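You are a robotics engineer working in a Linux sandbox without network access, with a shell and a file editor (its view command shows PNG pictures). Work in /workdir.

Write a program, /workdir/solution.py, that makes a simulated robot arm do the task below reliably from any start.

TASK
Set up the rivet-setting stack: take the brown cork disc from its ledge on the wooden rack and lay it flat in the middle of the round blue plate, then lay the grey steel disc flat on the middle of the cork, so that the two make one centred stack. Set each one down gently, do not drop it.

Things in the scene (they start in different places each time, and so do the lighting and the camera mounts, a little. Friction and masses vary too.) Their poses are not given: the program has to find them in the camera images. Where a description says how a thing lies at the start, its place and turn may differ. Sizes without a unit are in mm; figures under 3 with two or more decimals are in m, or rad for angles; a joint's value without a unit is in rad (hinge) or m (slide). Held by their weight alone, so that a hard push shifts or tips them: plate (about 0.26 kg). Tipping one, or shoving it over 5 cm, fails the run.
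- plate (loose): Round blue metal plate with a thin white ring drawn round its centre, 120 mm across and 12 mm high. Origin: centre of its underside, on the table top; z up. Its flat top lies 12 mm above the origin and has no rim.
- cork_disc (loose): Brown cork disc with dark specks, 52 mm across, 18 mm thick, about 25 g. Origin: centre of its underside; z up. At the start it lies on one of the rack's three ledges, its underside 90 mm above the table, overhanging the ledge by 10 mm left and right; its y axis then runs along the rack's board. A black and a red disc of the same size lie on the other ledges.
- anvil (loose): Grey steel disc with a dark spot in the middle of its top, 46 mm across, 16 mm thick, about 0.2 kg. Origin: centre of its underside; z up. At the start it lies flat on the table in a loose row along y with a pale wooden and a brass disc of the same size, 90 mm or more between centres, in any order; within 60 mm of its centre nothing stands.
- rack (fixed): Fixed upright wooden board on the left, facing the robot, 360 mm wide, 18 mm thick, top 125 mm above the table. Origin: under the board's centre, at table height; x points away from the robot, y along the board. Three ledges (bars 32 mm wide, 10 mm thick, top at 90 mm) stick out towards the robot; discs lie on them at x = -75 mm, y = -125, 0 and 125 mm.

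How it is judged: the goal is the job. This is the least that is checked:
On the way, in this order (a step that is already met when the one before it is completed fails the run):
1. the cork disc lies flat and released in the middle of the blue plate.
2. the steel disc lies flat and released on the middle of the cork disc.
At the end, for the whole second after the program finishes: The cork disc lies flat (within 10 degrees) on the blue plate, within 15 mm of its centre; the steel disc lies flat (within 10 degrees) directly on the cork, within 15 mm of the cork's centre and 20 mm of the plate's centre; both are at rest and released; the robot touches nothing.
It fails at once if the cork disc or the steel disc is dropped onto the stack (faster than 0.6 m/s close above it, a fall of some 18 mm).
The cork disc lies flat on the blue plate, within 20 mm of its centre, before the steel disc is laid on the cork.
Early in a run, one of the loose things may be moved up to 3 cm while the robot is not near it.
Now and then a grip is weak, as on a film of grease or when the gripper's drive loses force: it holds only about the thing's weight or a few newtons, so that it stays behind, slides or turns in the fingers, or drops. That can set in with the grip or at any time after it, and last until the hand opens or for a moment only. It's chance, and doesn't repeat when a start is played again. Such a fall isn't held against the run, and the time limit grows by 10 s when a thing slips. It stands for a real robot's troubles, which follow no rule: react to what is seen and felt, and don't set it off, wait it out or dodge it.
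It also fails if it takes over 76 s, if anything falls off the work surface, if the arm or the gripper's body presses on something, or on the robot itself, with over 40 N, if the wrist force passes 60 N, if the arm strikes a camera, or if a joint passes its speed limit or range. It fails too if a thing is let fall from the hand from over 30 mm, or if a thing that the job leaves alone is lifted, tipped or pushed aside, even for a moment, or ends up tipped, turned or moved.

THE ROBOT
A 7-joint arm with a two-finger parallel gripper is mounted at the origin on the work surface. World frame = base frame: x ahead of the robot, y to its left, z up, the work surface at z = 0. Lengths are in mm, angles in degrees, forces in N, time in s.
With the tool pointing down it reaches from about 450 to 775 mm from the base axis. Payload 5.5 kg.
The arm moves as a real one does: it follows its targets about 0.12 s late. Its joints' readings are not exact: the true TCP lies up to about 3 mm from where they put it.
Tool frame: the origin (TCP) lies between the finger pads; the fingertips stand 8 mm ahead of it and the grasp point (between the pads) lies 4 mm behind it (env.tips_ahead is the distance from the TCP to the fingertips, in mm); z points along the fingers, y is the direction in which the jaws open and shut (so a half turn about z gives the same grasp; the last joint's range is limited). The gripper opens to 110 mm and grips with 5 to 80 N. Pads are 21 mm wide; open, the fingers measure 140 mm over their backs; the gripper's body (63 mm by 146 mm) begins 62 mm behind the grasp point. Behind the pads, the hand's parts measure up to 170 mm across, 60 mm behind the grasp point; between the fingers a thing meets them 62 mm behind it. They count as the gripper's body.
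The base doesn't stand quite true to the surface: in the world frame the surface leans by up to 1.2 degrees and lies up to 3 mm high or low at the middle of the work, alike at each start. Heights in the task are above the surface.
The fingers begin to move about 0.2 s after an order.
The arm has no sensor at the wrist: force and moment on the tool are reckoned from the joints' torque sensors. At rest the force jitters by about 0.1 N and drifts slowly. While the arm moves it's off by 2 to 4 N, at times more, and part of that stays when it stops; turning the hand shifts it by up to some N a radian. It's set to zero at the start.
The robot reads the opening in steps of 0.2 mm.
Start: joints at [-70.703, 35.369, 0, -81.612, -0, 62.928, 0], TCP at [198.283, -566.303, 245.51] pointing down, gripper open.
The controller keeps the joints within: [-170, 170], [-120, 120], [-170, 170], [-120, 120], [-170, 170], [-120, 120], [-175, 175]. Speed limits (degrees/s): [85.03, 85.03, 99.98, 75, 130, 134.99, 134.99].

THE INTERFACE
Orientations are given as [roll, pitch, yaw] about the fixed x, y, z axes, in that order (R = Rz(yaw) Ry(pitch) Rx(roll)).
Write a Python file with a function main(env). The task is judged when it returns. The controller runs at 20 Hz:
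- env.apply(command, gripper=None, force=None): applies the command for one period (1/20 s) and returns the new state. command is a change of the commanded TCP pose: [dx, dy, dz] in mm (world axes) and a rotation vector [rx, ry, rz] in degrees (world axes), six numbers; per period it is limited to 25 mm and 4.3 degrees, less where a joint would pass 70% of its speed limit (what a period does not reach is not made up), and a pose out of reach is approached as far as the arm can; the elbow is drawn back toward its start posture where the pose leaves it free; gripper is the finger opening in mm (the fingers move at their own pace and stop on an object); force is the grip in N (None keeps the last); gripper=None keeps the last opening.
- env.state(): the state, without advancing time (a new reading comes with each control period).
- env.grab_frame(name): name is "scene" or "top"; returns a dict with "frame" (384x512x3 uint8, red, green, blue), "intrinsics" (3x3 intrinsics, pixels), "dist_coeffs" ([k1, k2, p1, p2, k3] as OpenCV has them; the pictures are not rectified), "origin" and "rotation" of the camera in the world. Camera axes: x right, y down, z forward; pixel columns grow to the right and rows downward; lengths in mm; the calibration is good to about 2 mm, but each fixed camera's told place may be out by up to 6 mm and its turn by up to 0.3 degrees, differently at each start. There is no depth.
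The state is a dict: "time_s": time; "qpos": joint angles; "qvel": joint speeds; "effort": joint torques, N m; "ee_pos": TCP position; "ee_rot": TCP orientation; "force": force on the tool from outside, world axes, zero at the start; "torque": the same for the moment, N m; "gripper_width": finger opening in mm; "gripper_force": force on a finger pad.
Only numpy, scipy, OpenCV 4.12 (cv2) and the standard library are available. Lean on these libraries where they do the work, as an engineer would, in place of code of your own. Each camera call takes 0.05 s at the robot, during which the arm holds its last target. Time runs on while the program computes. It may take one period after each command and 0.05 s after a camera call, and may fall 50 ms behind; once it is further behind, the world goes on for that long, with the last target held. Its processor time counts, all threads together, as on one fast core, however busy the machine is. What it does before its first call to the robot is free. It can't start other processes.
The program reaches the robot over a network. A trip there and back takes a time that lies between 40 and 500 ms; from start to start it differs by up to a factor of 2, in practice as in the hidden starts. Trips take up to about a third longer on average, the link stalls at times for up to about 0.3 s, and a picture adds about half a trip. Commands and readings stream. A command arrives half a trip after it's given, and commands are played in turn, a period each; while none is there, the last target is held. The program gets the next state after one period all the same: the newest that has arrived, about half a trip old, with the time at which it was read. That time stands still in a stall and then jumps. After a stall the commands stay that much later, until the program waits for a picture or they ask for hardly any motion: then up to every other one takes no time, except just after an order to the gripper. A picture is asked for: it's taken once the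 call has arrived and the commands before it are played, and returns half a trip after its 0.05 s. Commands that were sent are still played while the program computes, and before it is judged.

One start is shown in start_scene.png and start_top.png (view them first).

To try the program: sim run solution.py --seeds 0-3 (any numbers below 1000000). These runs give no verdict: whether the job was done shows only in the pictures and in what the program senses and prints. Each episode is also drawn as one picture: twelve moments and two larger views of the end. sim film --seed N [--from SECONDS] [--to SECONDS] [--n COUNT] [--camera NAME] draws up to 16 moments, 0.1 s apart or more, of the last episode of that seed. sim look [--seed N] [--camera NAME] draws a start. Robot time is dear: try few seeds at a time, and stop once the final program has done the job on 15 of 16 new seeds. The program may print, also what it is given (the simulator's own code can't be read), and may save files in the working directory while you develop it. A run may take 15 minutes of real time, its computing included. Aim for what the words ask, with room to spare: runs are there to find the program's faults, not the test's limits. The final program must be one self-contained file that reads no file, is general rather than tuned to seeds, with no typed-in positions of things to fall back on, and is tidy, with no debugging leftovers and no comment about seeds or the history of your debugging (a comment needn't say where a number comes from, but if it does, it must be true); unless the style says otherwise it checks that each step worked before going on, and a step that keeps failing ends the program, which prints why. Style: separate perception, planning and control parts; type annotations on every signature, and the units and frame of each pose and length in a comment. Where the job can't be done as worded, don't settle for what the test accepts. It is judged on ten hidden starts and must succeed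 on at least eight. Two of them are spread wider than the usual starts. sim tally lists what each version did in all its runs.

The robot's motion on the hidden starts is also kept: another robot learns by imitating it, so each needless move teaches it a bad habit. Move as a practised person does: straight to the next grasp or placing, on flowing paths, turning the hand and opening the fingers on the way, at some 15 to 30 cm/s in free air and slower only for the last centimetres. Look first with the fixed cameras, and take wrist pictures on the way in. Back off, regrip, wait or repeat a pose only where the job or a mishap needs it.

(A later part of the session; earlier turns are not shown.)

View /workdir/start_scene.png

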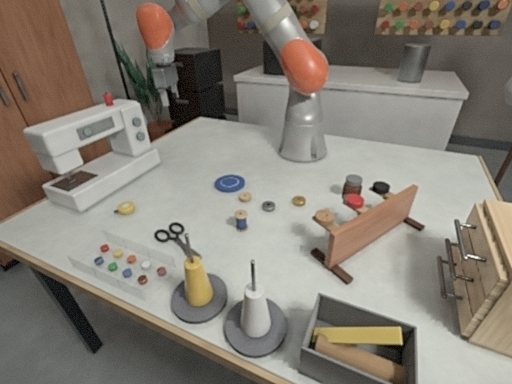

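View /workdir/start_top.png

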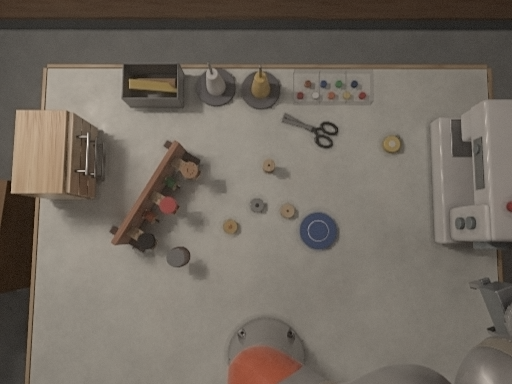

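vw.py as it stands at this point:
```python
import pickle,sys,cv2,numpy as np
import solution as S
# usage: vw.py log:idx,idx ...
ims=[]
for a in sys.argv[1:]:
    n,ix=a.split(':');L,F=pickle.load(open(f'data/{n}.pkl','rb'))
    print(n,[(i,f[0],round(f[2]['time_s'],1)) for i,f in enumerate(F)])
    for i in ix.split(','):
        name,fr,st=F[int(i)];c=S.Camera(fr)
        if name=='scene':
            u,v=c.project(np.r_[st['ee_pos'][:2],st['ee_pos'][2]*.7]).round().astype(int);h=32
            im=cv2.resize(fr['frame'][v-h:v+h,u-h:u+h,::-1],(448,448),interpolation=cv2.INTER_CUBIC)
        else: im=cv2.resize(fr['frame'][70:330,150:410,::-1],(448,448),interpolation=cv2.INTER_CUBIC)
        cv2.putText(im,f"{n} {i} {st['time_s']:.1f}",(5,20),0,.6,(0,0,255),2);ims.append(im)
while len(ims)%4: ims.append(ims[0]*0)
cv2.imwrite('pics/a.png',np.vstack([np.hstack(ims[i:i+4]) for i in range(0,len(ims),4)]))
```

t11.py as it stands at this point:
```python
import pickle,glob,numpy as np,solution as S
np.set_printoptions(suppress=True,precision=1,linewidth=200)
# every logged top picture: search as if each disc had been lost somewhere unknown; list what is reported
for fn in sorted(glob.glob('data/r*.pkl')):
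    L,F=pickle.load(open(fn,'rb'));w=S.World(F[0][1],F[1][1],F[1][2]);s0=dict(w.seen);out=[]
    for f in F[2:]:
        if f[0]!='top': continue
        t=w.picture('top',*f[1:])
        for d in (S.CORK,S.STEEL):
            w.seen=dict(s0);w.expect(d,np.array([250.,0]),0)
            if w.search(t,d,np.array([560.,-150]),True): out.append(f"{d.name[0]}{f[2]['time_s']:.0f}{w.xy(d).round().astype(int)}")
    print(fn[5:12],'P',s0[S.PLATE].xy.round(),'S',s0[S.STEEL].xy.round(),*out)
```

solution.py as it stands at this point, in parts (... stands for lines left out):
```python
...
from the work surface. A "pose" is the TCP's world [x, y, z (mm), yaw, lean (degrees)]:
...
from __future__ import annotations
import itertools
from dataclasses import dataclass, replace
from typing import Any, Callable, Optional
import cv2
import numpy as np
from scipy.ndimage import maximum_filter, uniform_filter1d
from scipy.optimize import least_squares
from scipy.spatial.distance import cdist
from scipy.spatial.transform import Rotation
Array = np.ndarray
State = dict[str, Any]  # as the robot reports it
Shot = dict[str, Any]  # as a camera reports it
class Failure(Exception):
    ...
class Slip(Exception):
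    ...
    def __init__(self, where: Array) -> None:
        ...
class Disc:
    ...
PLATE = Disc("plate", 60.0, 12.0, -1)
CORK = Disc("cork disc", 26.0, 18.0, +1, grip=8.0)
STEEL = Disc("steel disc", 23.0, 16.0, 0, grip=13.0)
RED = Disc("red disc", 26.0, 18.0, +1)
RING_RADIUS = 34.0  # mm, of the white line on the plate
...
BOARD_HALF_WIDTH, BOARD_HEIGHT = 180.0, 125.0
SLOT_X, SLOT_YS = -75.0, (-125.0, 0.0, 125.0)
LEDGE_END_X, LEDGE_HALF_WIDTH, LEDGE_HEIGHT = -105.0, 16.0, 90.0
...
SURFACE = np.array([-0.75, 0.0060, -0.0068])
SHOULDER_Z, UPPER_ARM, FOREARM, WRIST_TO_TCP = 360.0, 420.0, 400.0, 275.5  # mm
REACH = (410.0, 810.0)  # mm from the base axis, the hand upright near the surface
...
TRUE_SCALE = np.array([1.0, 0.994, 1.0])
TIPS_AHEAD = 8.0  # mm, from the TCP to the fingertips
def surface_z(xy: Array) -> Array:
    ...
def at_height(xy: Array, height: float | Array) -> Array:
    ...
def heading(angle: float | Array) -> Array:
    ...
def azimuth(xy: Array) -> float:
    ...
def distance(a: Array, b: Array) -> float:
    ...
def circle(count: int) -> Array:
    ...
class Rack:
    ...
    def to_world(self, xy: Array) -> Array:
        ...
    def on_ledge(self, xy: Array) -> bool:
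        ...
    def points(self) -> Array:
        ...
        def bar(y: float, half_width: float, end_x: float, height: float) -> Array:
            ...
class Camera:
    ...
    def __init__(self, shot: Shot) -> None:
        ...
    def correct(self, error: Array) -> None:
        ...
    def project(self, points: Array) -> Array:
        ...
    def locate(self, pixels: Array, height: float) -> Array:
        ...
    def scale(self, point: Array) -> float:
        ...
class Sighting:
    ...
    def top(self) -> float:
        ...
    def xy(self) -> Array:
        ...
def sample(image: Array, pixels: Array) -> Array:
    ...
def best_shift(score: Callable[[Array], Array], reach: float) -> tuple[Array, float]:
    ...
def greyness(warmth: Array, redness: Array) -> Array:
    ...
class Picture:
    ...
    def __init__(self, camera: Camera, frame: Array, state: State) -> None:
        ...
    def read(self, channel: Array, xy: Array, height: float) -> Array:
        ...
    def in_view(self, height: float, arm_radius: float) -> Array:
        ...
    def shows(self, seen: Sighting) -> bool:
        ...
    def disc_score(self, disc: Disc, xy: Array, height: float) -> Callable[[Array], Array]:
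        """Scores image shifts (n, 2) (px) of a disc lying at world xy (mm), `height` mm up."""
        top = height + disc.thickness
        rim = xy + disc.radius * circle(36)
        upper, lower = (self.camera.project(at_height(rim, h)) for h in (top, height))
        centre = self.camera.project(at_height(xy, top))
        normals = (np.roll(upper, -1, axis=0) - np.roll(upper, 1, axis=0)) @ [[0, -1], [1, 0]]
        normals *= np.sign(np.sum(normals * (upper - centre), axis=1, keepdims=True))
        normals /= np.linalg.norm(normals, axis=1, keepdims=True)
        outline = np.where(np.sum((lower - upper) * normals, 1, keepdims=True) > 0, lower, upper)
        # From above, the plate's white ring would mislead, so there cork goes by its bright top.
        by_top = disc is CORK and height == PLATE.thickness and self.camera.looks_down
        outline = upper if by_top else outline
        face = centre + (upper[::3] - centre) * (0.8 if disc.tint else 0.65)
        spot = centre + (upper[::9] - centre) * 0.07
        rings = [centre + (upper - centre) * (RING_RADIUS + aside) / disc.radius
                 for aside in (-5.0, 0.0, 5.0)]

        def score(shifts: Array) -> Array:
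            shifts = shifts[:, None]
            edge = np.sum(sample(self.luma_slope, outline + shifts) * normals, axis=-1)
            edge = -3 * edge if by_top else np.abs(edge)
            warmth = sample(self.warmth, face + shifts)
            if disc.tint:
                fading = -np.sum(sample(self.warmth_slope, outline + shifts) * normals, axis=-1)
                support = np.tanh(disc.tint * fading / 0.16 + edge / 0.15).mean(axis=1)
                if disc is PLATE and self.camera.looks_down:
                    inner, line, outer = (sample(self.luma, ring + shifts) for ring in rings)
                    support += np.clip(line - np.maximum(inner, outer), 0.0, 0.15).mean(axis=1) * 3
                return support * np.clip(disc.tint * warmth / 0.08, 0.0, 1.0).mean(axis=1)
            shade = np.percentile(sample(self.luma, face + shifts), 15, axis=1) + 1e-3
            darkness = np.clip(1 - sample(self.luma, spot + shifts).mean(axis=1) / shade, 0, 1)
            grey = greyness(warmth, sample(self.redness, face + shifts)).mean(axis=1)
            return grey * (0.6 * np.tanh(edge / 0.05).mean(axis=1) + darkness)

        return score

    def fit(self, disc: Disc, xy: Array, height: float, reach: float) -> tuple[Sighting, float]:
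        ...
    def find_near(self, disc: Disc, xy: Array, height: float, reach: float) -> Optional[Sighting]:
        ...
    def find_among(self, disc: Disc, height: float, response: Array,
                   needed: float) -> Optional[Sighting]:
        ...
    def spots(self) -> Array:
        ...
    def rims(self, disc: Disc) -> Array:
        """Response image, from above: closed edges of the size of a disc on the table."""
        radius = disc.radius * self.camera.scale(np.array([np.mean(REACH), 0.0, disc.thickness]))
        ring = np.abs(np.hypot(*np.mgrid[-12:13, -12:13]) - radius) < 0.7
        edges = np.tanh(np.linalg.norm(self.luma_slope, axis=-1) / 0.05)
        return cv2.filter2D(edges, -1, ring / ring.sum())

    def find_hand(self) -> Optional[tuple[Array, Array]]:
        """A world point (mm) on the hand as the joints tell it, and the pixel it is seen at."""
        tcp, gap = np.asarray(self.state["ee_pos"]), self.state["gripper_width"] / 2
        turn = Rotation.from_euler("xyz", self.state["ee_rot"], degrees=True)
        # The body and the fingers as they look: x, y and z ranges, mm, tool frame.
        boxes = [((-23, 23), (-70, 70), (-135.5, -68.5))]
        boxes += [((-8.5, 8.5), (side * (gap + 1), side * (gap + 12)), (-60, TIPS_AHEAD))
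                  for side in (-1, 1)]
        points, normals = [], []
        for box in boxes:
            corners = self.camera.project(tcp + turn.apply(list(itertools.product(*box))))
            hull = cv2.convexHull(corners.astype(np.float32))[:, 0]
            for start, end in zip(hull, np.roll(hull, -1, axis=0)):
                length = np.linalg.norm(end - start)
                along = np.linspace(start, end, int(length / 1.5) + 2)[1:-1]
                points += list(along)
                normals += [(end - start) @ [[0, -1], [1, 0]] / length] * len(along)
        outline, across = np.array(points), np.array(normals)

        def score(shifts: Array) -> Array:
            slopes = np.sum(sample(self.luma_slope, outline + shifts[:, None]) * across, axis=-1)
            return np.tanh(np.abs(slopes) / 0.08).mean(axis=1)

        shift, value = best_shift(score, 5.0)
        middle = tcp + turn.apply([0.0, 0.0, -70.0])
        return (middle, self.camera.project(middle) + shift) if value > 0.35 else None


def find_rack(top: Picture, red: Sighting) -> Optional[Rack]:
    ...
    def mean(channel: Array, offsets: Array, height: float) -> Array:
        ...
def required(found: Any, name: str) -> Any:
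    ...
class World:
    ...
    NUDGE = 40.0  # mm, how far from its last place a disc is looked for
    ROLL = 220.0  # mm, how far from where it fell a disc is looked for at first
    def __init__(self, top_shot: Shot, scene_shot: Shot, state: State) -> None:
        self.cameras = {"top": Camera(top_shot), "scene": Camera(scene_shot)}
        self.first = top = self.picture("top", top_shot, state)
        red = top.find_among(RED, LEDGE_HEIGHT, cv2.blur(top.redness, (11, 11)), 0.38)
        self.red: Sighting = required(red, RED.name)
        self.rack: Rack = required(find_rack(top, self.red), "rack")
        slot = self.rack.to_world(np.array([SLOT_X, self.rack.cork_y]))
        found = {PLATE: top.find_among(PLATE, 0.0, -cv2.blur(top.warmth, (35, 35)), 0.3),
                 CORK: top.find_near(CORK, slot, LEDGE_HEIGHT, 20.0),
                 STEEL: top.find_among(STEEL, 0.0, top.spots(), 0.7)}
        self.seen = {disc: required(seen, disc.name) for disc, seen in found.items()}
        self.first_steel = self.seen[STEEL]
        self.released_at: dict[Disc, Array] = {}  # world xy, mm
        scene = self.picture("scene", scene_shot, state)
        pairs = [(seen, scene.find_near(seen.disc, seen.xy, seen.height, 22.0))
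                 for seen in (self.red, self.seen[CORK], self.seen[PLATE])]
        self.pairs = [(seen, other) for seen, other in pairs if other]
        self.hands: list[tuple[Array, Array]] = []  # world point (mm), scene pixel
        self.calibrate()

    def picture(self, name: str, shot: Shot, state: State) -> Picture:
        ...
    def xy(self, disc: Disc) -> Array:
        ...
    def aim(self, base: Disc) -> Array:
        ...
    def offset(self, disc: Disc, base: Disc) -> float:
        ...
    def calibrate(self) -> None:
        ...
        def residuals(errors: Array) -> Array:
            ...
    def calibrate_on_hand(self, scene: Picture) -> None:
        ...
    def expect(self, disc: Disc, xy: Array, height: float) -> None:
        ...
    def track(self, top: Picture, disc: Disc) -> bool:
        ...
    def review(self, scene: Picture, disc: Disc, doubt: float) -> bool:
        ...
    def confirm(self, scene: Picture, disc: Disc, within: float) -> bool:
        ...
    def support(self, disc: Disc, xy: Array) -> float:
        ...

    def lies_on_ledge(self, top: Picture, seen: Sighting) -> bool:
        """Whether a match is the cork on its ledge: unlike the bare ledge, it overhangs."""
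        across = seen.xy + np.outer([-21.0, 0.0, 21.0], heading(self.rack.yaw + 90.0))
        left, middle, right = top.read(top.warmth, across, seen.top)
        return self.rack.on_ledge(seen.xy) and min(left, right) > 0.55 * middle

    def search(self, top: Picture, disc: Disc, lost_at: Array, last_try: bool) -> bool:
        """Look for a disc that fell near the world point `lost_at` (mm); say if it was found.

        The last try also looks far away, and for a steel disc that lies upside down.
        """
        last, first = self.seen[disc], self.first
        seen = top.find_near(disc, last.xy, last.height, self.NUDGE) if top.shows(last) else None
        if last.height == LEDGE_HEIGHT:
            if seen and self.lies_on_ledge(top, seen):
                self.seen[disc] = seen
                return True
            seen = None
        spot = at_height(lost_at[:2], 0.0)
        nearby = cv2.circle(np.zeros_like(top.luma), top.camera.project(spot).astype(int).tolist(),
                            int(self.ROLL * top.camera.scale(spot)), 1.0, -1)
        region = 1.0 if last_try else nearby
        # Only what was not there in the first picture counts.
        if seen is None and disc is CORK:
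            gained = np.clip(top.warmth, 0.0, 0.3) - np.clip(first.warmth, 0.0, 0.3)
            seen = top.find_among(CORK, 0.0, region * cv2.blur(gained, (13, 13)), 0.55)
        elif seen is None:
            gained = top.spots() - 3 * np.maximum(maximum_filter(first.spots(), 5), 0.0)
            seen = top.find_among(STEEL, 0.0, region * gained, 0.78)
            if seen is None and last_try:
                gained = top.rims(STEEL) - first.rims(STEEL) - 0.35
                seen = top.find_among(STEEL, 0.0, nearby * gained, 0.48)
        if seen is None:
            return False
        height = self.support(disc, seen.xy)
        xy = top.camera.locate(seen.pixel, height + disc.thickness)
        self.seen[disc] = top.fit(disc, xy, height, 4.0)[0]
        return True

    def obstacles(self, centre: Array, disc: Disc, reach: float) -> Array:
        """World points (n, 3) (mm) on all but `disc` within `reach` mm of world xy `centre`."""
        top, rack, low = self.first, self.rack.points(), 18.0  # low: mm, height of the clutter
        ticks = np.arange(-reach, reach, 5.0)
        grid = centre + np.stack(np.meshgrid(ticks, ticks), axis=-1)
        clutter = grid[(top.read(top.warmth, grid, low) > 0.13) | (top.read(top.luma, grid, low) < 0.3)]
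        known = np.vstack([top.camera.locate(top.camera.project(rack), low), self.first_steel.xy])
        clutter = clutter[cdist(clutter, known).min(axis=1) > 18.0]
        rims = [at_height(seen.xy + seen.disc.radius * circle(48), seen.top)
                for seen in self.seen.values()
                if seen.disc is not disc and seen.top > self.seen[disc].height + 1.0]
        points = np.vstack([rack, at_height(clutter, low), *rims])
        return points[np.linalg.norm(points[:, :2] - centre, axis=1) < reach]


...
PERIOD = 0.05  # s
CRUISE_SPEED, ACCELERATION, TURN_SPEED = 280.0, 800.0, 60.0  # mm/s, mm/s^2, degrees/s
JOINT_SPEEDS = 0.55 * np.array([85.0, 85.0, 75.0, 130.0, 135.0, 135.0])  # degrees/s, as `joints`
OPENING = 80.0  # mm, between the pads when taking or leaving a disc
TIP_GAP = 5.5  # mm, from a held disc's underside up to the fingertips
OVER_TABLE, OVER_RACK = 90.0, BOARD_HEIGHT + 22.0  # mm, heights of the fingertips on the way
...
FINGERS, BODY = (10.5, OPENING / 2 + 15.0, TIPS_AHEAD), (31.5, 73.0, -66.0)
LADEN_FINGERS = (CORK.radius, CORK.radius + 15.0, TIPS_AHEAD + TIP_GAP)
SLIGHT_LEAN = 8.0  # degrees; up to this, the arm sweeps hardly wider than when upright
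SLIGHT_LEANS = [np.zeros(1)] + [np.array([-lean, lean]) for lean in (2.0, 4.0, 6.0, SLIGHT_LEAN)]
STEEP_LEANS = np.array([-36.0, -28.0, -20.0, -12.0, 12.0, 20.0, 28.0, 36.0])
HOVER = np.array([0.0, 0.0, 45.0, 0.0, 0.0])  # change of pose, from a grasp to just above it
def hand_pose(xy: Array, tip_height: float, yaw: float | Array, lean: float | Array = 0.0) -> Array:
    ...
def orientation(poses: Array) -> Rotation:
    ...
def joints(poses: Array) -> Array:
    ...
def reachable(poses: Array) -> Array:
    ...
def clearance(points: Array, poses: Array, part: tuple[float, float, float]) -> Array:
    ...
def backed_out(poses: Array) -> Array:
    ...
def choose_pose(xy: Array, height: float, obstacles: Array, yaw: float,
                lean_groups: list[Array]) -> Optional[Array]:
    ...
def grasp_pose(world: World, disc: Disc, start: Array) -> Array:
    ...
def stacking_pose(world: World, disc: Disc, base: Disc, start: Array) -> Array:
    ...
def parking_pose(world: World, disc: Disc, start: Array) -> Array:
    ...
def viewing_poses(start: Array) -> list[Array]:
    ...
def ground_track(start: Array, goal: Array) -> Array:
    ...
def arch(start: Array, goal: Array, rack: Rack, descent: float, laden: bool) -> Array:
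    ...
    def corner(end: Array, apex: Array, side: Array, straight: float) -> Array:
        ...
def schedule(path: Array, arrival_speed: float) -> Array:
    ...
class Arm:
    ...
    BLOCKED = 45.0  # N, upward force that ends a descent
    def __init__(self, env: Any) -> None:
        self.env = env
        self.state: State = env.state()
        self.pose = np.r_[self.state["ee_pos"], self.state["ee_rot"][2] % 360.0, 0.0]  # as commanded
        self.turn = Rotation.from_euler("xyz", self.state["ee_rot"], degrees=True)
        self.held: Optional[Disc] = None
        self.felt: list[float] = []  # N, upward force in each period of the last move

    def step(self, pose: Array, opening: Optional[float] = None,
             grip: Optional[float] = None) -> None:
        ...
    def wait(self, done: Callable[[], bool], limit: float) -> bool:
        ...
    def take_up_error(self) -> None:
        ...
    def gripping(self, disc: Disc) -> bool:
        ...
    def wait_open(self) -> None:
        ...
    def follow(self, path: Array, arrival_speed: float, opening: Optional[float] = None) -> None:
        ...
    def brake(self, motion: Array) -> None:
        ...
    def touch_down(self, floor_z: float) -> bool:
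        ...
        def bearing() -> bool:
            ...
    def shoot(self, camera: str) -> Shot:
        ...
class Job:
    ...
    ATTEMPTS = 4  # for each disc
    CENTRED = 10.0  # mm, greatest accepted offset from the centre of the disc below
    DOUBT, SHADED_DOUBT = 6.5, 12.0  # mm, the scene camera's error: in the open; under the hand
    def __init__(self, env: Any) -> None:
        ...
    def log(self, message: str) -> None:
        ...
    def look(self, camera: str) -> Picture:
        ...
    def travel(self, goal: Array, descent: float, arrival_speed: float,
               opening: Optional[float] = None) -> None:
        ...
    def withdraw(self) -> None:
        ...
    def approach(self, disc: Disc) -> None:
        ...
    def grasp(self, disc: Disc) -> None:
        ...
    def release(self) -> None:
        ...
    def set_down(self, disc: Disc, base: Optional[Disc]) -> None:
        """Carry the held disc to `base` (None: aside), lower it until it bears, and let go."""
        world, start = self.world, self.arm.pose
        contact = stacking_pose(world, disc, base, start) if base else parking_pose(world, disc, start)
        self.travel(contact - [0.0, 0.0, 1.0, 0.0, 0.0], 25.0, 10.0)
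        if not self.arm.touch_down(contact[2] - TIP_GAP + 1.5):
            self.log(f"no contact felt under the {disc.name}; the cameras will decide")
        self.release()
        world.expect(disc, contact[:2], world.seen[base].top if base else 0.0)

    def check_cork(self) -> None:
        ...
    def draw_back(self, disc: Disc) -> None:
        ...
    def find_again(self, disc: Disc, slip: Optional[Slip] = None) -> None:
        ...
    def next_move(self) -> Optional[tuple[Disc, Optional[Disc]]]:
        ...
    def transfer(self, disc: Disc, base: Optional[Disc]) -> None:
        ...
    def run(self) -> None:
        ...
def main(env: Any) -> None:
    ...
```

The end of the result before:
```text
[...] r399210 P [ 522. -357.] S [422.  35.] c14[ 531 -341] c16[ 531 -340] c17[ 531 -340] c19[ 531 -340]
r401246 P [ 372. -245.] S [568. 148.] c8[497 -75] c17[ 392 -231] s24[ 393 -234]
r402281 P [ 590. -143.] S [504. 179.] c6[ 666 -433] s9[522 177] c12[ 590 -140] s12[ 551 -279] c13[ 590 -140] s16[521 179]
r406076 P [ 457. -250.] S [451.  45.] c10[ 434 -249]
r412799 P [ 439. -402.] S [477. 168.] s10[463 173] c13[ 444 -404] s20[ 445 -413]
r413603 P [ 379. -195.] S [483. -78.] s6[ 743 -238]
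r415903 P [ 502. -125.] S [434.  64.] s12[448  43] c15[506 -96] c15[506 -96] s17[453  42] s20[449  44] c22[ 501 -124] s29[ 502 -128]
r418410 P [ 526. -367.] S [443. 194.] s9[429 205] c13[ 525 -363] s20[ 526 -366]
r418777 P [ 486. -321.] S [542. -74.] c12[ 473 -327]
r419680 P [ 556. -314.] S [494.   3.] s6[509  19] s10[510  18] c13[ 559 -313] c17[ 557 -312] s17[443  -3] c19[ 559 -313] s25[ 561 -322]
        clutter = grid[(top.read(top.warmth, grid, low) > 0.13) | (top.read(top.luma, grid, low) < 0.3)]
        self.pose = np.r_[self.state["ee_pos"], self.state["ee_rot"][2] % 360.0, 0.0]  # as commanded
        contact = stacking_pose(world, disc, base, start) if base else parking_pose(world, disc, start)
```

```bash
cd /workdir; cat > t12.py <<'E'
import pickle,glob,numpy as np,solution as S
np.set_printoptions(suppress=True,precision=1,linewidth=200)
of=S.Picture.find_among
for fn in sorted(glob.glob('data/r*.pkl')):
    L,F=pickle.load(open(fn,'rb'));S.Picture.find_among=of;w=S.World(F[0][1],F[1][1],F[1][2]);s0=dict(w.seen);out=[]
    def fa(p,d,h,r,n):
        s=of(p,d,h,r,n)
        if s: out.append(f"{d.name[0]}{n}@{s.xy.round().astype(int)}{p.fit(d,s.xy,0,0)[1]:.2f}/{w.first.fit(d,s.xy,0,0)[1]:.2f}")
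        return s
    S.Picture.find_among=fa
    for f in F[2:]:
        if f[0]!='top': continue
        t=w.picture('top',*f[1:])
        for d in (S.CORK,S.STEEL):
            w.seen=dict(s0);w.expect(d,np.array([250.,0]),0);w.search(t,d,np.array([560.,-150]),True)
    print(fn[5:12],*out)
E
OMP_NUM_THREADS=1 python3 t12.py; python3 vw.py r388564:0,3 r391619:0,3 r402281:3 r413603:3
```

View /workdir/pics/a.png

```text
r378484 s0.78@[519  -9]1.08/0.30 s0.78@[ 403 -123]1.22/0.03
r381637 c0.55@[ 518 -163]0.83/0.00
r382682 c0.55@[ 555 -322]0.88/0.00
r388564 s0.48@[607   1]0.50/0.17 s0.48@[605   1]0.52/0.17 c0.55@[ 469 -157]0.85/0.00 s0.48@[605   2]0.54/0.17 c0.55@[ 364 -249]0.87/0.00 s0.78@[ 367 -250]1.25/0.00
r389038 c0.55@[ 551 -191]0.71/0.00 s0.78@[544 -45]1.08/0.04 s0.78@[ 553 -189]1.17/0.20
r391619 s0.78@[ 735 -218]1.00/1.00 c0.55@[ 617 -332]0.73/0.00
r391988 s0.78@[395 196]1.16/1.06 c0.55@[ 546 -255]0.81/0.00 s0.78@[ 547 -264]1.27/0.06
r392539 c0.55@[ 541 -134]0.79/0.00 c0.55@[ 540 -134]0.79/0.00 s0.78@[ 545 -135]1.27/0.01
r393049 s0.78@[477 167]1.08/0.35 c0.55@[ 377 -414]0.73/0.00 s0.78@[ 375 -426]1.21/0.24
r399210 c0.55@[ 533 -342]0.79/0.00 c0.55@[ 532 -342]0.67/0.00 c0.55@[ 532 -342]0.69/0.00 c0.55@[ 532 -342]0.67/0.00
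r401246 c0.55@[497 -75]0.67/0.01 c0.55@[ 395 -237]0.86/0.00 s0.78@[ 393 -236]1.24/0.15
r402281 c0.55@[ 666 -433]0.77/0.57 s0.78@[522 177]1.11/0.46 c0.55@[ 591 -139]0.86/0.00 s0.78@[ 551 -279]0.90/0.65 c0.55@[ 590 -140]0.84/0.00 s0.78@[521 179]1.09/0.46
r406076 c0.55@[ 433 -249]0.81/0.00
r412799 s0.78@[463 173]1.14/0.45 c0.55@[ 446 -406]0.81/0.00 s0.78@[ 446 -417]1.23/0.12
r413603 s0.78@[ 743 -238]0.85/0.72
r415903 s0.78@[448  43]0.85/0.57 c0.55@[507 -98]0.75/0.00 c0.55@[507 -99]0.75/0.00 s0.78@[453  42]0.84/0.45 s0.78@[449  44]0.84/0.53 c0.55@[ 506 -127]0.67/0.00 s0.78@[ 503 -130]1.17/0.16
r418410 s0.78@[429 205]0.89/0.29 c0.55@[ 527 -365]0.81/0.00 s0.78@[ 527 -373]1.07/0.03
r418777 c0.55@[ 472 -328]0.71/0.00
r419680 s0.78@[509  19]0.88/0.31 s0.78@[510  18]0.90/0.31 c0.55@[ 559 -313]0.61/0.00 c0.55@[ 561 -318]0.76/0.00 s0.78@[443  -3]0.94/0.14 c0.55@[ 562 -315]0.59/0.00 s0.78@[ 563 -325]0.91/0.27
r388564 [(0, 'top', 0.2), (1, 'scene', 0.5), (2, 'scene', 5.1), (3, 'top', 6.2), (4, 'top', 9.3), (5, 'scene', 9.6), (6, 'top', 11.6), (7, 'top', 13.8), (8, 'scene', 14.1), (9, 'top', 16.4), (10, 'scene', 16.7), (11, 'top', 19.2), (12, 'scene', 23.4), (13, 'top', 25.2)]
r391619 [(0, 'top', 0.4), (1, 'scene', 0.7), (2, 'scene', 4.6), (3, 'top', 5.6), (4, 'top', 9.3), (5, 'scene', 9.6), (6, 'top', 12.4), (7, 'scene', 16.6)]
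r402281 [(0, 'top', 0.2), (1, 'scene', 0.5), (2, 'scene', 5.0), (3, 'top', 6.0), (4, 'top', 8.8), (5, 'scene', 9.1), (6, 'top', 11.7), (7, 'top', 12.8), (8, 'top', 15.5)]
r413603 [(0, 'top', 0.2), (1, 'scene', 0.5), (2, 'scene', 4.7), (3, 'top', 5.6), (4, 'top', 8.9), (5, 'scene', 9.1), (6, 'top', 10.9), (7, 'scene', 14.5)]
```

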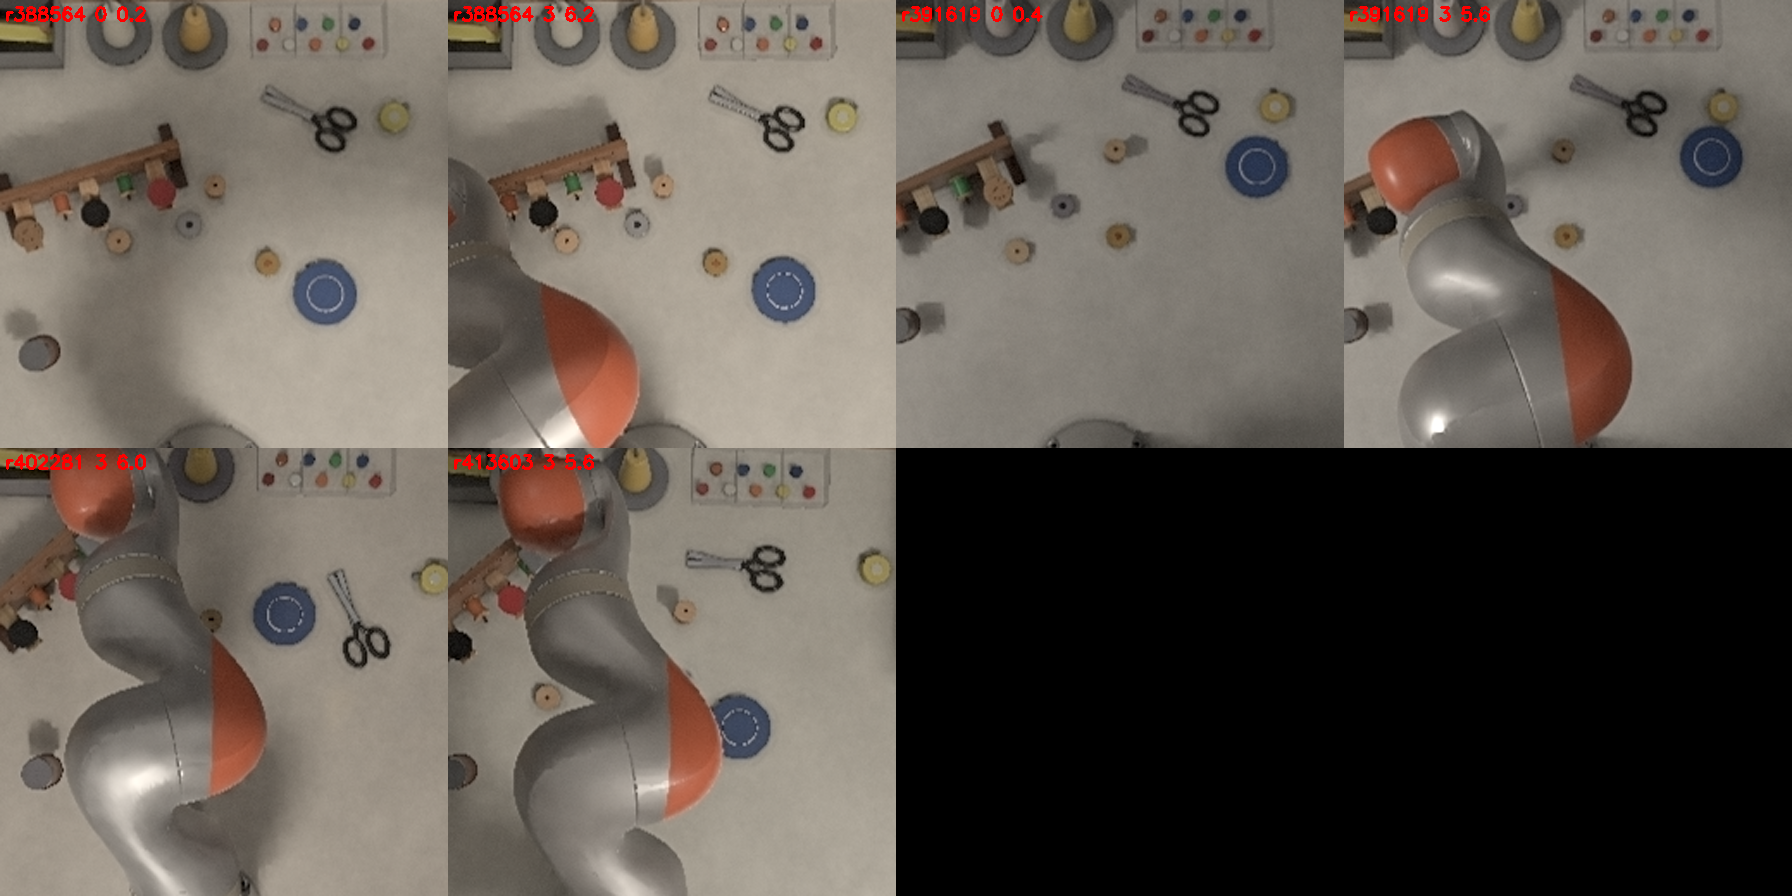

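```bash
cd /workdir; cat ed.py - > e1.py <<'E'
rep("""            shade = np.percentile(sample(self.luma, face + shifts), 15, axis=1) + 1e-3
""","""            luma = sample(self.luma, face + shifts) + 1e-3
            shade = np.percentile(luma, 15, axis=1)
""")
rep("""            return grey * (0.6""","""            if self.camera.looks_down:  # the face is even, unlike other grey things with dark parts
                grey *= np.clip((0.22 - luma.std(axis=1) / luma.mean(axis=1)) / 0.1, 0.0, 1.0)
            return grey * (0.6""")
rep("upper[::3] - centre","upper[::2] - centre")
between("    def rims(","    def find_hand(","")
between("            if seen is None and last_try:","        if seen is None:\n            return False","")
rep("""cv2.blur(gained, (13, 13)), 0.55)
""","""cv2.blur(gained, (13, 13)), 0.55)
            if seen and first.fit(CORK, seen.xy, 0.0, 0.0)[1] > 0.4:
                seen = None
""")
rep("""        The last try also looks far away, and for a steel disc that lies upside down.
""","""        Unless `far`, only the surroundings of that point are searched.
""")
rep("last_try: bool","far: bool")
rep("1.0 if last_try else nearby","1.0 if far else nearby")
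rep("region * gained, 0.78)","region * gained, 0.7)")
rep("[:4]]","[:5]]")
rep("""        clutter = grid[(top.read(top.warmth, grid, low) > 0.13) | (top.read(top.luma, grid, low) < 0.3)]
""","""        warmth, luma = top.read(top.warmth, grid, low), top.read(top.luma, grid, low)
        clutter = grid[(warmth > 0.13) | (luma < 0.3)]
""")
rep("""        self.pose = np.r_[self.state["ee_pos"], self.state["ee_rot"][2] % 360.0, 0.0]  # as commanded
""","""        # The pose and the orientation as last commanded
        self.pose = np.r_[self.state["ee_pos"], self.state["ee_rot"][2] % 360.0, 0.0]
""")
rep("""        contact = stacking_pose(world, disc, base, start) if base else parking_pose(world, disc, start)
""","""        contact = (stacking_pose(world, disc, base, start) if base
                   else parking_pose(world, disc, start))
""")
open('solution.py','w').write(s)
E
python3 e1.py; OMP_NUM_THREADS=1 python3 t11.py; OMP_NUM_THREADS=1 python3 t12.py | tr ' ' '\n' | grep ^s | tr '\n' ' ' | head -c 10; python3 - <<'E'
import pickle,glob,numpy as np,solution as S
for fn in sorted(glob.glob('data/r*.pkl')):
    L,F=pickle.load(open(fn,'rb'));w=S.World(F[0][1],F[1][1],F[1][2]);t=w.first
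    r=t.spots();u,v=w.seen[S.STEEL].pixel.astype(int);r0=r[v-2:v+3,u-2:u+3].max();r[v-12:v+12,u-12:u+12]=0;o=t.find_among(S.STEEL,0,r,-1)
    print(fn[5:12],'%.2f'%t.fit(S.STEEL,w.xy(S.STEEL),0,0)[1],'rival %.2f'%(t.fit(S.STEEL,o.xy,0,0)[1] if o else 0),'resp %.2f %.2f'%(r0,(r*t.in_view(16,125)).max()))
E
```

```text
r378484 P [ 406. -120.] S [496. -17.] s9[519  -9] s17[ 403 -122]
r381637 P [ 526. -149.] S [530.  83.] c11[ 518 -165]
r382682 P [ 562. -341.] S [502. -58.] c12[ 553 -321]
r388564 P [ 361. -226.] S [494.  31.] c12[ 469 -157] c19[ 367 -245] s25[ 367 -248]
r389038 P [ 563. -164.] S [556. 129.] c12[ 549 -185] s14[544 -45] s21[ 552 -187]
r391619 P [ 593. -318.] S [522.  55.] c12[ 615 -331]
r391988 P [ 557. -281.] S [395. 194.] s6[395 196] c14[ 544 -255] s21[ 546 -261]
r392539 P [ 541. -166.] S [504.  37.] c12[ 540 -133] c14[ 540 -133] s20[ 544 -134]
r393049 P [ 377. -418.] S [467. 136.] s10[477 167] c19[ 377 -413] s26[ 374 -422]
r399210 P [ 522. -357.] S [422.  34.] c14[ 531 -341] c16[ 531 -340] c17[ 531 -340] c19[ 531 -340]
r401246 P [ 372. -245.] S [568. 148.] c8[497 -75] c17[ 392 -231] s24[ 393 -234]
r402281 P [ 590. -143.] S [504. 179.] s9[522 177] c12[ 590 -140] c13[ 590 -140] s16[521 179]
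r406076 P [ 457. -250.] S [451.  45.] c10[ 434 -249]
r412799 P [ 439. -402.] S [477. 168.] s10[463 173] c13[ 444 -404] s20[ 445 -413]
r413603 P [ 379. -195.] S [483. -78.]
r415903 P [ 505. -124.] S [436.  64.] s12[451  43] c15[509 -96] c15[509 -96] s17[455  43] s20[451  43] c22[ 504 -124] s29[ 505 -128]
r418410 P [ 526. -367.] S [443. 194.] s9[429 205] c13[ 525 -363] s20[ 526 -366]
r418777 P [ 486. -321.] S [542. -74.] c12[ 473 -327]
r419680 P [ 556. -314.] S [494.   3.] s6[509  19] s10[510  18] c13[ 559 -313] c17[ 557 -312] s17[443  -3] c19[ 559 -313] s25[ 561 -322]
s0.7@[519 r378484 1.13 rival 0.64 resp 0.47 0.20
r381637 1.03 rival 0.71 resp 0.40 0.32
r382682 0.98 rival 0.73 resp 0.38 0.26
r388564 0.99 rival 0.57 resp 0.53 0.28
r389038 1.01 rival 0.65 resp 0.53 0.15
r391619 1.19 rival 0.40 resp 0.45 0.32
r391988 1.06 rival 0.47 resp 0.70 0.22
r392539 1.16 rival 0.61 resp 0.55 0.24
r393049 1.00 rival 0.56 resp 0.35 0.24
r399210 1.00 rival 0.52 resp 0.43 0.22
r401246 1.09 rival 0.49 resp 0.58 0.27
r402281 1.09 rival 0.66 resp 0.47 0.29
r406076 1.09 rival 0.56 resp 0.52 0.26
r412799 1.10 rival 0.96 resp 0.47 0.26
r413603 1.01 rival 0.59 resp 0.67 0.42
r415903 0.90 rival 0.41 resp 0.48 0.15
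r418410 0.91 rival 0.54 resp 0.39 0.26
r418777 0.90 rival 0.65 resp 0.44 0.32
r419680 0.93 rival 0.49 resp 0.26 0.20
```

```bash
cd /workdir; cat > t13.py <<'E'
import pickle,glob,numpy as np,solution as S,cv2
ims=[]
for fn in sorted(glob.glob('data/r*.pkl')):
    L,F=pickle.load(open(fn,'rb'));w=S.World(F[0][1],F[1][1],F[1][2]);t=w.first
    r=t.spots();u,v=w.seen[S.STEEL].pixel.astype(int);r[v-12:v+12,u-12:u+12]=0;o=t.find_among(S.STEEL,0,r,-1);col=[]
    for s in (w.seen[S.STEEL],o or w.seen[S.PLATE]):
        u,v=s.pixel.round().astype(int);im=cv2.resize(F[0][1]['frame'][v-14:v+15,u-14:u+15,::-1],(174,174),interpolation=cv2.INTER_CUBIC)
        cv2.putText(im,'%.2f'%t.fit(S.STEEL,s.xy,0,0)[1],(3,16),0,.6,(0,0,255),2);col.append(im)
    ims.append(np.vstack(col))
while len(ims)%10: ims.append(ims[0]*0)
cv2.imwrite('pics/a.png',np.vstack([np.hstack(ims[i:i+10]) for i in range(0,len(ims),10)]))
E
python3 t13.py
```

View /workdir/pics/a.png

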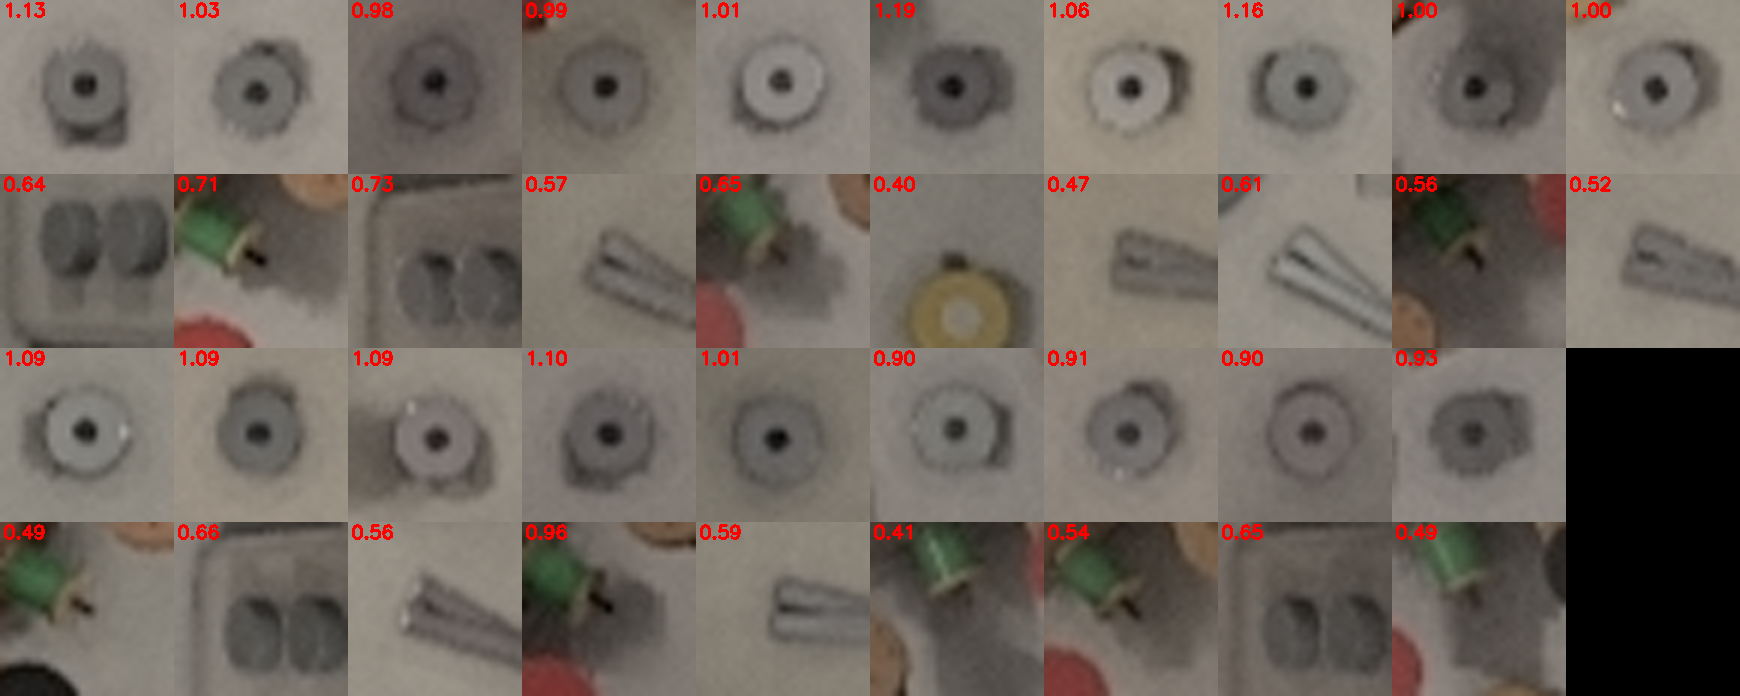

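```bash
cd /workdir; cat ed.py - > e1.py <<'E'
rep("(0.22 - luma.std(axis=1) / luma.mean(axis=1)) / 0.1","(0.18 - luma.std(axis=1) / luma.mean(axis=1)) / 0.1")
rep("spot = centre + (upper[::9] - centre) * 0.07","spot = centre + (upper[::6] - centre) * 0.1")
rep("        found = {PLATE:","""        spots = top.spots()
        for pixel in top.camera.project(self.rack.points()).astype(int).tolist():
            cv2.circle(spots, pixel, 3, 0.0, -1)  # the tips of the pegs look like spots
        found = {PLATE:""")
rep("top.spots(), 0.7)}","spots, 0.65)}")
open('solution.py','w').write(s)
E
python3 e1.py; python3 - <<'E'
import pickle,glob,numpy as np,solution as S
for fn in sorted(glob.glob('data/r*.pkl')):
    L,F=pickle.load(open(fn,'rb'));w=S.World(F[0][1],F[1][1],F[1][2]);t=w.first
    r=t.spots();u,v=w.seen[S.STEEL].pixel.astype(int);r[v-12:v+12,u-12:u+12]=0;o=t.find_among(S.STEEL,0,r,-1)
    sc=[f for f in F if f[0]=='scene'][-1];p=w.picture('scene',*sc[1:]);q=p.fit(S.STEEL,sc[2]['ee_pos'][:2],30,8)
    print(fn[5:12],'%.2f'%t.fit(S.STEEL,w.xy(S.STEEL),0,0)[1],'rival %.2f'%(t.fit(S.STEEL,o.xy,0,0)[1] if o else 0),'final %.2f'%q[1],(q[0].xy-sc[2]['ee_pos'][:2]).round())
E
sed -n '/^class World/,$p' solution.py | sed -n '/^class Arm/,$p'
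```

```text
r378484 1.12 rival 0.56 final 0.67 [-8.  0.]
r381637 1.02 rival 0.53 final 0.89 [-5.  3.]
r382682 0.96 rival 0.71 final 0.66 [-3. -0.]
r388564 0.96 rival 0.56 final 0.57 [-3.  2.]
r389038 0.99 rival 0.61 final 0.99 [0. 6.]
r391619 1.16 rival 0.37 final 0.80 [-1. -3.]
r391988 1.03 rival 0.47 final 0.90 [-1.  3.]
r392539 1.13 rival 0.55 final 0.82 [-4.  0.]
r393049 0.83 rival 0.50 final 0.75 [7. 3.]
r399210 0.99 rival 0.51 final 0.67 [-5.  1.]
r401246 1.06 rival 0.37 final 0.58 [-4.  4.]
r402281 1.05 rival 0.59 final 0.48 [10.  6.]
r406076 1.08 rival 0.54 final 0.83 [1. 1.]
r412799 1.08 rival 0.64 final 0.64 [-1.  1.]
r413603 0.96 rival 0.53 final 0.53 [-7. -8.]
r415903 0.88 rival 0.34 final 0.80 [-1.  3.]
r418410 0.89 rival 0.32 final 0.58 [1. 4.]
r418777 0.88 rival 0.64 final 0.75 [-1. -5.]
r419680 0.91 rival 0.47 final 0.83 [1. 5.]
class Arm:
    """Streams poses and gripper orders to the robot, and watches what the hand feels."""

    BLOCKED = 45.0  # N, upward force that ends a descent

    def __init__(self, env: Any) -> None:
        self.env = env
        self.state: State = env.state()
        # The pose and the orientation as last commanded
        self.pose = np.r_[self.state["ee_pos"], self.state["ee_rot"][2] % 360.0, 0.0]
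        self.turn = Rotation.from_euler("xyz", self.state["ee_rot"], degrees=True)
        self.held: Optional[Disc] = None
        self.felt: list[float] = []  # N, upward force in each period of the last move

    def step(self, pose: Array, opening: Optional[float] = None,
             grip: Optional[float] = None) -> None:
        """Command a pose for one period, and maybe an opening (mm) and a grip (N)."""
        turn = orientation(pose)
        change = np.r_[pose[:3] - self.pose[:3], (turn * self.turn.inv()).as_rotvec(degrees=True)]
        self.state = self.env.apply(change, opening, grip)
        self.pose, self.turn = pose, turn

    def wait(self, done: Callable[[], bool], limit: float) -> bool:
        """Hold the pose until `done`, for at most `limit` s; say whether it came about."""
        for _ in range(round(limit / PERIOD)):
            if done():
                return True
            self.step(self.pose)
        return done()

    def take_up_error(self) -> None:
        """At rest: go on from where the arm is, if a joint limit held it short of its target."""
        if np.linalg.norm(self.state["ee_pos"] - self.pose[:3]) > 2.0:
            self.pose = np.r_[self.state["ee_pos"], self.pose[3:]]

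    def gripping(self, disc: Disc) -> bool:
        return abs(self.state["gripper_width"] - 2 * disc.radius) < 5.0

    def wait_open(self) -> None:
        if not self.wait(lambda: self.state["gripper_width"] > OPENING - 12.0, 2.0):
            raise Failure("the fingers don't open")

    def follow(self, path: Array, arrival_speed: float, opening: Optional[float] = None) -> None:
        """Run along poses (n, 5), slowing to `arrival_speed` (mm/s), opening to `opening` (mm).

        Brakes and raises if the held disc is lost or the hand is blocked.
        """
        self.felt = []
        for pose in schedule(path, arrival_speed):
            motion = pose - self.pose
            self.step(pose, opening)
            opening = None
            self.felt.append(self.state["force"][2])
            if self.held and not self.gripping(self.held):
                slip = Slip(self.state["ee_pos"])
                self.brake(motion)
                if not self.wait(lambda: self.state["gripper_width"] < 8.0, 1.5):
                    raise Failure(f"the {self.held.name} is wedged askew between the fingers")
                raise slip
            if motion[2] < 0.0 and self.felt[-1] > self.BLOCKED:
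                self.brake(motion)
                raise Failure("the hand is blocked on its way down")

    def brake(self, motion: Array) -> None:
        """Run out a motion (change of pose a period); a descent is taken back at once."""
        rise = max(self.state["ee_pos"][2] - self.pose[2], 0.0)
        for share in (0.75, 0.5, 0.25):
            change = share * motion
            change[2] = max(change[2], min(share * rise / 1.5, 12.0))
            self.step(self.pose + change)

    def touch_down(self, floor_z: float) -> bool:
        """End a descent with the disc bearing on something, above world z `floor_z` (mm)."""
        free = float(np.percentile(self.felt[-20:], 40))  # N

        def bearing() -> bool:
            return self.state["force"][2] > free + 4.0

        self.wait(lambda: bearing() or self.state["ee_pos"][2] < self.pose[2] + 0.2, 1.0)
        while not bearing() and self.pose[2] > floor_z:
            self.step(self.pose - [0.0, 0.0, 0.12, 0.0, 0.0])
        return self.wait(bearing, 0.4)

    def shoot(self, camera: str) -> Shot:
        shot = self.env.grab_frame(camera)
        self.state = self.env.state()
        return shot


# ======================================================================================
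# The job
# ======================================================================================

class Job:
    """Moves one disc after another until the stack is seen to be right."""

    ATTEMPTS = 4  # for each disc
    CENTRED = 10.0  # mm, greatest accepted offset from the centre of the disc below
    DOUBT, SHADED_DOUBT = 6.5, 12.0  # mm, the scene camera's error: in the open; under the hand

    def __init__(self, env: Any) -> None:
        self.arm = Arm(env)
        self.world = World(self.arm.shoot("top"), self.arm.shoot("scene"), self.arm.state)
        self.first_approach = True

    def log(self, message: str) -> None:
        print(f"{self.arm.state['time_s']:5.1f} s  {message}")

    def look(self, camera: str) -> Picture:
        shot = self.arm.shoot(camera)
        return self.world.picture(camera, shot, self.arm.state)

    def travel(self, goal: Array, descent: float, arrival_speed: float,
               opening: Optional[float] = None) -> None:
        """Arch over to a pose; `descent` and `opening` in mm, `arrival_speed` in mm/s."""
        path = arch(self.arm.pose, goal, self.world.rack, descent, self.arm.held is not None)
        self.arm.follow(path, arrival_speed, opening)

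    def withdraw(self) -> None:
        """Lift the open hand clear of the things on the table, unless it is clear already."""
        goal = backed_out(self.arm.pose)
        if goal[2] > self.arm.pose[2] + 10.0:
            self.arm.wait_open()
            self.arm.follow(np.linspace(self.arm.pose, goal, 10), 60.0)

    def approach(self, disc: Disc) -> None:
        """Bring the open fingers round a disc."""
        arm, world = self.arm, self.world
        goal = hand_pose(world.xy(disc), world.seen[disc].height + TIP_GAP, *arm.pose[3:])
        if np.linalg.norm(goal - arm.pose) < 12.0:  # they are still round it
            arm.follow(np.linspace(arm.pose, goal, 10), 25.0)
            return
        goal = grasp_pose(world, disc, arm.pose)
        if self.first_approach:
            # One look on the way in ties the cameras to the hand and shows if the disc has moved.
            self.first_approach = False
            self.travel(goal + HOVER, 0.0, 30.0, OPENING)
            arm.step(arm.pose)
            scene = self.look("scene")
            world.calibrate_on_hand(scene)
            world.review(scene, disc, self.DOUBT)
            goal = grasp_pose(world, disc, arm.pose)
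        self.travel(goal, 27.0, 25.0)

    def grasp(self, disc: Disc) -> None:
        """Close on a disc; while the fingers move, see where it has to go."""
        arm, world = self.arm, self.world
        arm.step(arm.pose, 0.0, disc.grip)
        top = self.look("top")
        plate_seen = world.track(top, PLATE)
        world.track(top, STEEL if disc is CORK else CORK)
        if disc is CORK and not plate_seen:
            world.review(self.look("scene"), PLATE, self.DOUBT)
        arm.wait(lambda: arm.state["gripper_width"] < 2 * disc.radius + 1.5, 1.5)
        arm.take_up_error()
        if not arm.gripping(disc):
            raise Slip(arm.state["ee_pos"])
        arm.held = disc

    def release(self) -> None:
        self.arm.held = None
        self.arm.step(self.arm.pose, OPENING)

    def set_down(self, disc: Disc, base: Optional[Disc]) -> None:
        """Carry the held disc to `base` (None: aside), lower it until it bears, and let go."""
        world, start = self.world, self.arm.pose
        contact = (stacking_pose(world, disc, base, start) if base
                   else parking_pose(world, disc, start))
        self.travel(contact - [0.0, 0.0, 1.0, 0.0, 0.0], 25.0, 10.0)
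        if not self.arm.touch_down(contact[2] - TIP_GAP + 1.5):
            self.log(f"no contact felt under the {disc.name}; the cameras will decide")
        self.release()
        world.expect(disc, contact[:2], world.seen[base].top if base else 0.0)

    def check_cork(self) -> None:
        """While the fingers open, see how the cork lies, and where the steel disc is now."""
        world = self.world
        steel_seen = world.track(self.look("top"), STEEL)
        scene = self.look("scene")
        world.calibrate_on_hand(scene)
        world.review(scene, PLATE, self.SHADED_DOUBT)
        steel_seen = steel_seen or world.review(scene, STEEL, self.DOUBT)
        self.arm.wait_open()
        if not world.confirm(scene, CORK, CORK.radius):
            self.find_again(CORK)
        if not steel_seen:
            self.find_again(STEEL)

    def draw_back(self, disc: Disc) -> None:
        """Draw back from a disc and see how it lies."""
        self.withdraw()
        if not self.world.confirm(self.look("scene"), disc, self.SHADED_DOUBT):
            self.find_again(disc)

    def find_again(self, disc: Disc, slip: Optional[Slip] = None) -> None:
        """Find a disc that was lost, moving the arm out of the top view only if need be."""
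        world, found = self.world, False
        lost_at = slip.where if slip else world.xy(disc)
        left_behind = slip is not None and distance(lost_at, world.xy(disc)) < 25.0
        self.withdraw()
        views = [None, *viewing_poses(self.arm.pose)]
        for view in views:
            if view is not None:
                self.travel(view, 0.0, 60.0)
            top = self.look("top")
            world.track(top, PLATE)
            found = world.search(top, disc, lost_at, view is views[-1] and not found) or found
            if not found and left_behind and view is None:
                found = world.confirm(self.look("scene"), disc, self.DOUBT)
            # Steel that has come down beside the cork may have knocked it.
            gap = distance(world.xy(STEEL), world.xy(CORK))
            knocked = disc is STEEL and CORK.radius < gap < 110.0
            if found and (not knocked or world.search(top, CORK, world.xy(CORK), False)):
                return
        if not found:
            raise Failure(f"the {disc.name} is not seen lying flat anywhere within reach")

    def next_move(self) -> Optional[tuple[Disc, Optional[Disc]]]:
        """The disc to move and the disc to lay it on (None: aside); None when all is done."""
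        world = self.world
        if world.offset(CORK, PLATE) > self.CENTRED:
            return (STEEL, None) if world.seen[STEEL].height > 0.0 else (CORK, PLATE)
        return (STEEL, CORK) if world.offset(STEEL, CORK) > self.CENTRED else None

    def transfer(self, disc: Disc, base: Optional[Disc]) -> None:
        world = self.world
        self.approach(disc)
        self.grasp(disc)
        if base is CORK and world.offset(CORK, PLATE) > self.CENTRED:
            self.log("the cork disc is off centre and comes first")
            self.release()
            self.arm.wait_open()
            return
        if abs(self.arm.pose[4]) > SLIGHT_LEAN:
            base = None  # the arm would sweep too wide, so the disc is first brought into the open
        self.set_down(disc, base)
        self.log(f"laid the {disc.name} " + (f"on the {base.name}" if base else "aside"))
        if base is PLATE:
            self.check_cork()
        else:
            self.draw_back(disc)

    def run(self) -> None:
        attempts = {CORK: 0, STEEL: 0}
        while move := self.next_move():
            disc, base = move
            attempts[disc] += 1
            if attempts[disc] > self.ATTEMPTS:
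                raise Failure(f"the {disc.name} is not in place after {self.ATTEMPTS} attempts")
            try:
                self.transfer(disc, base)
            except Slip as slip:
                self.log(f"the {disc.name} slipped from the fingers")
                self.release()
                self.find_again(disc, slip)
        self.log("the stack stands")


def main(env: Any) -> None:
    try:
        Job(env).run()
    except Failure as failure:
        print(f"Stopped: {failure}.")
```

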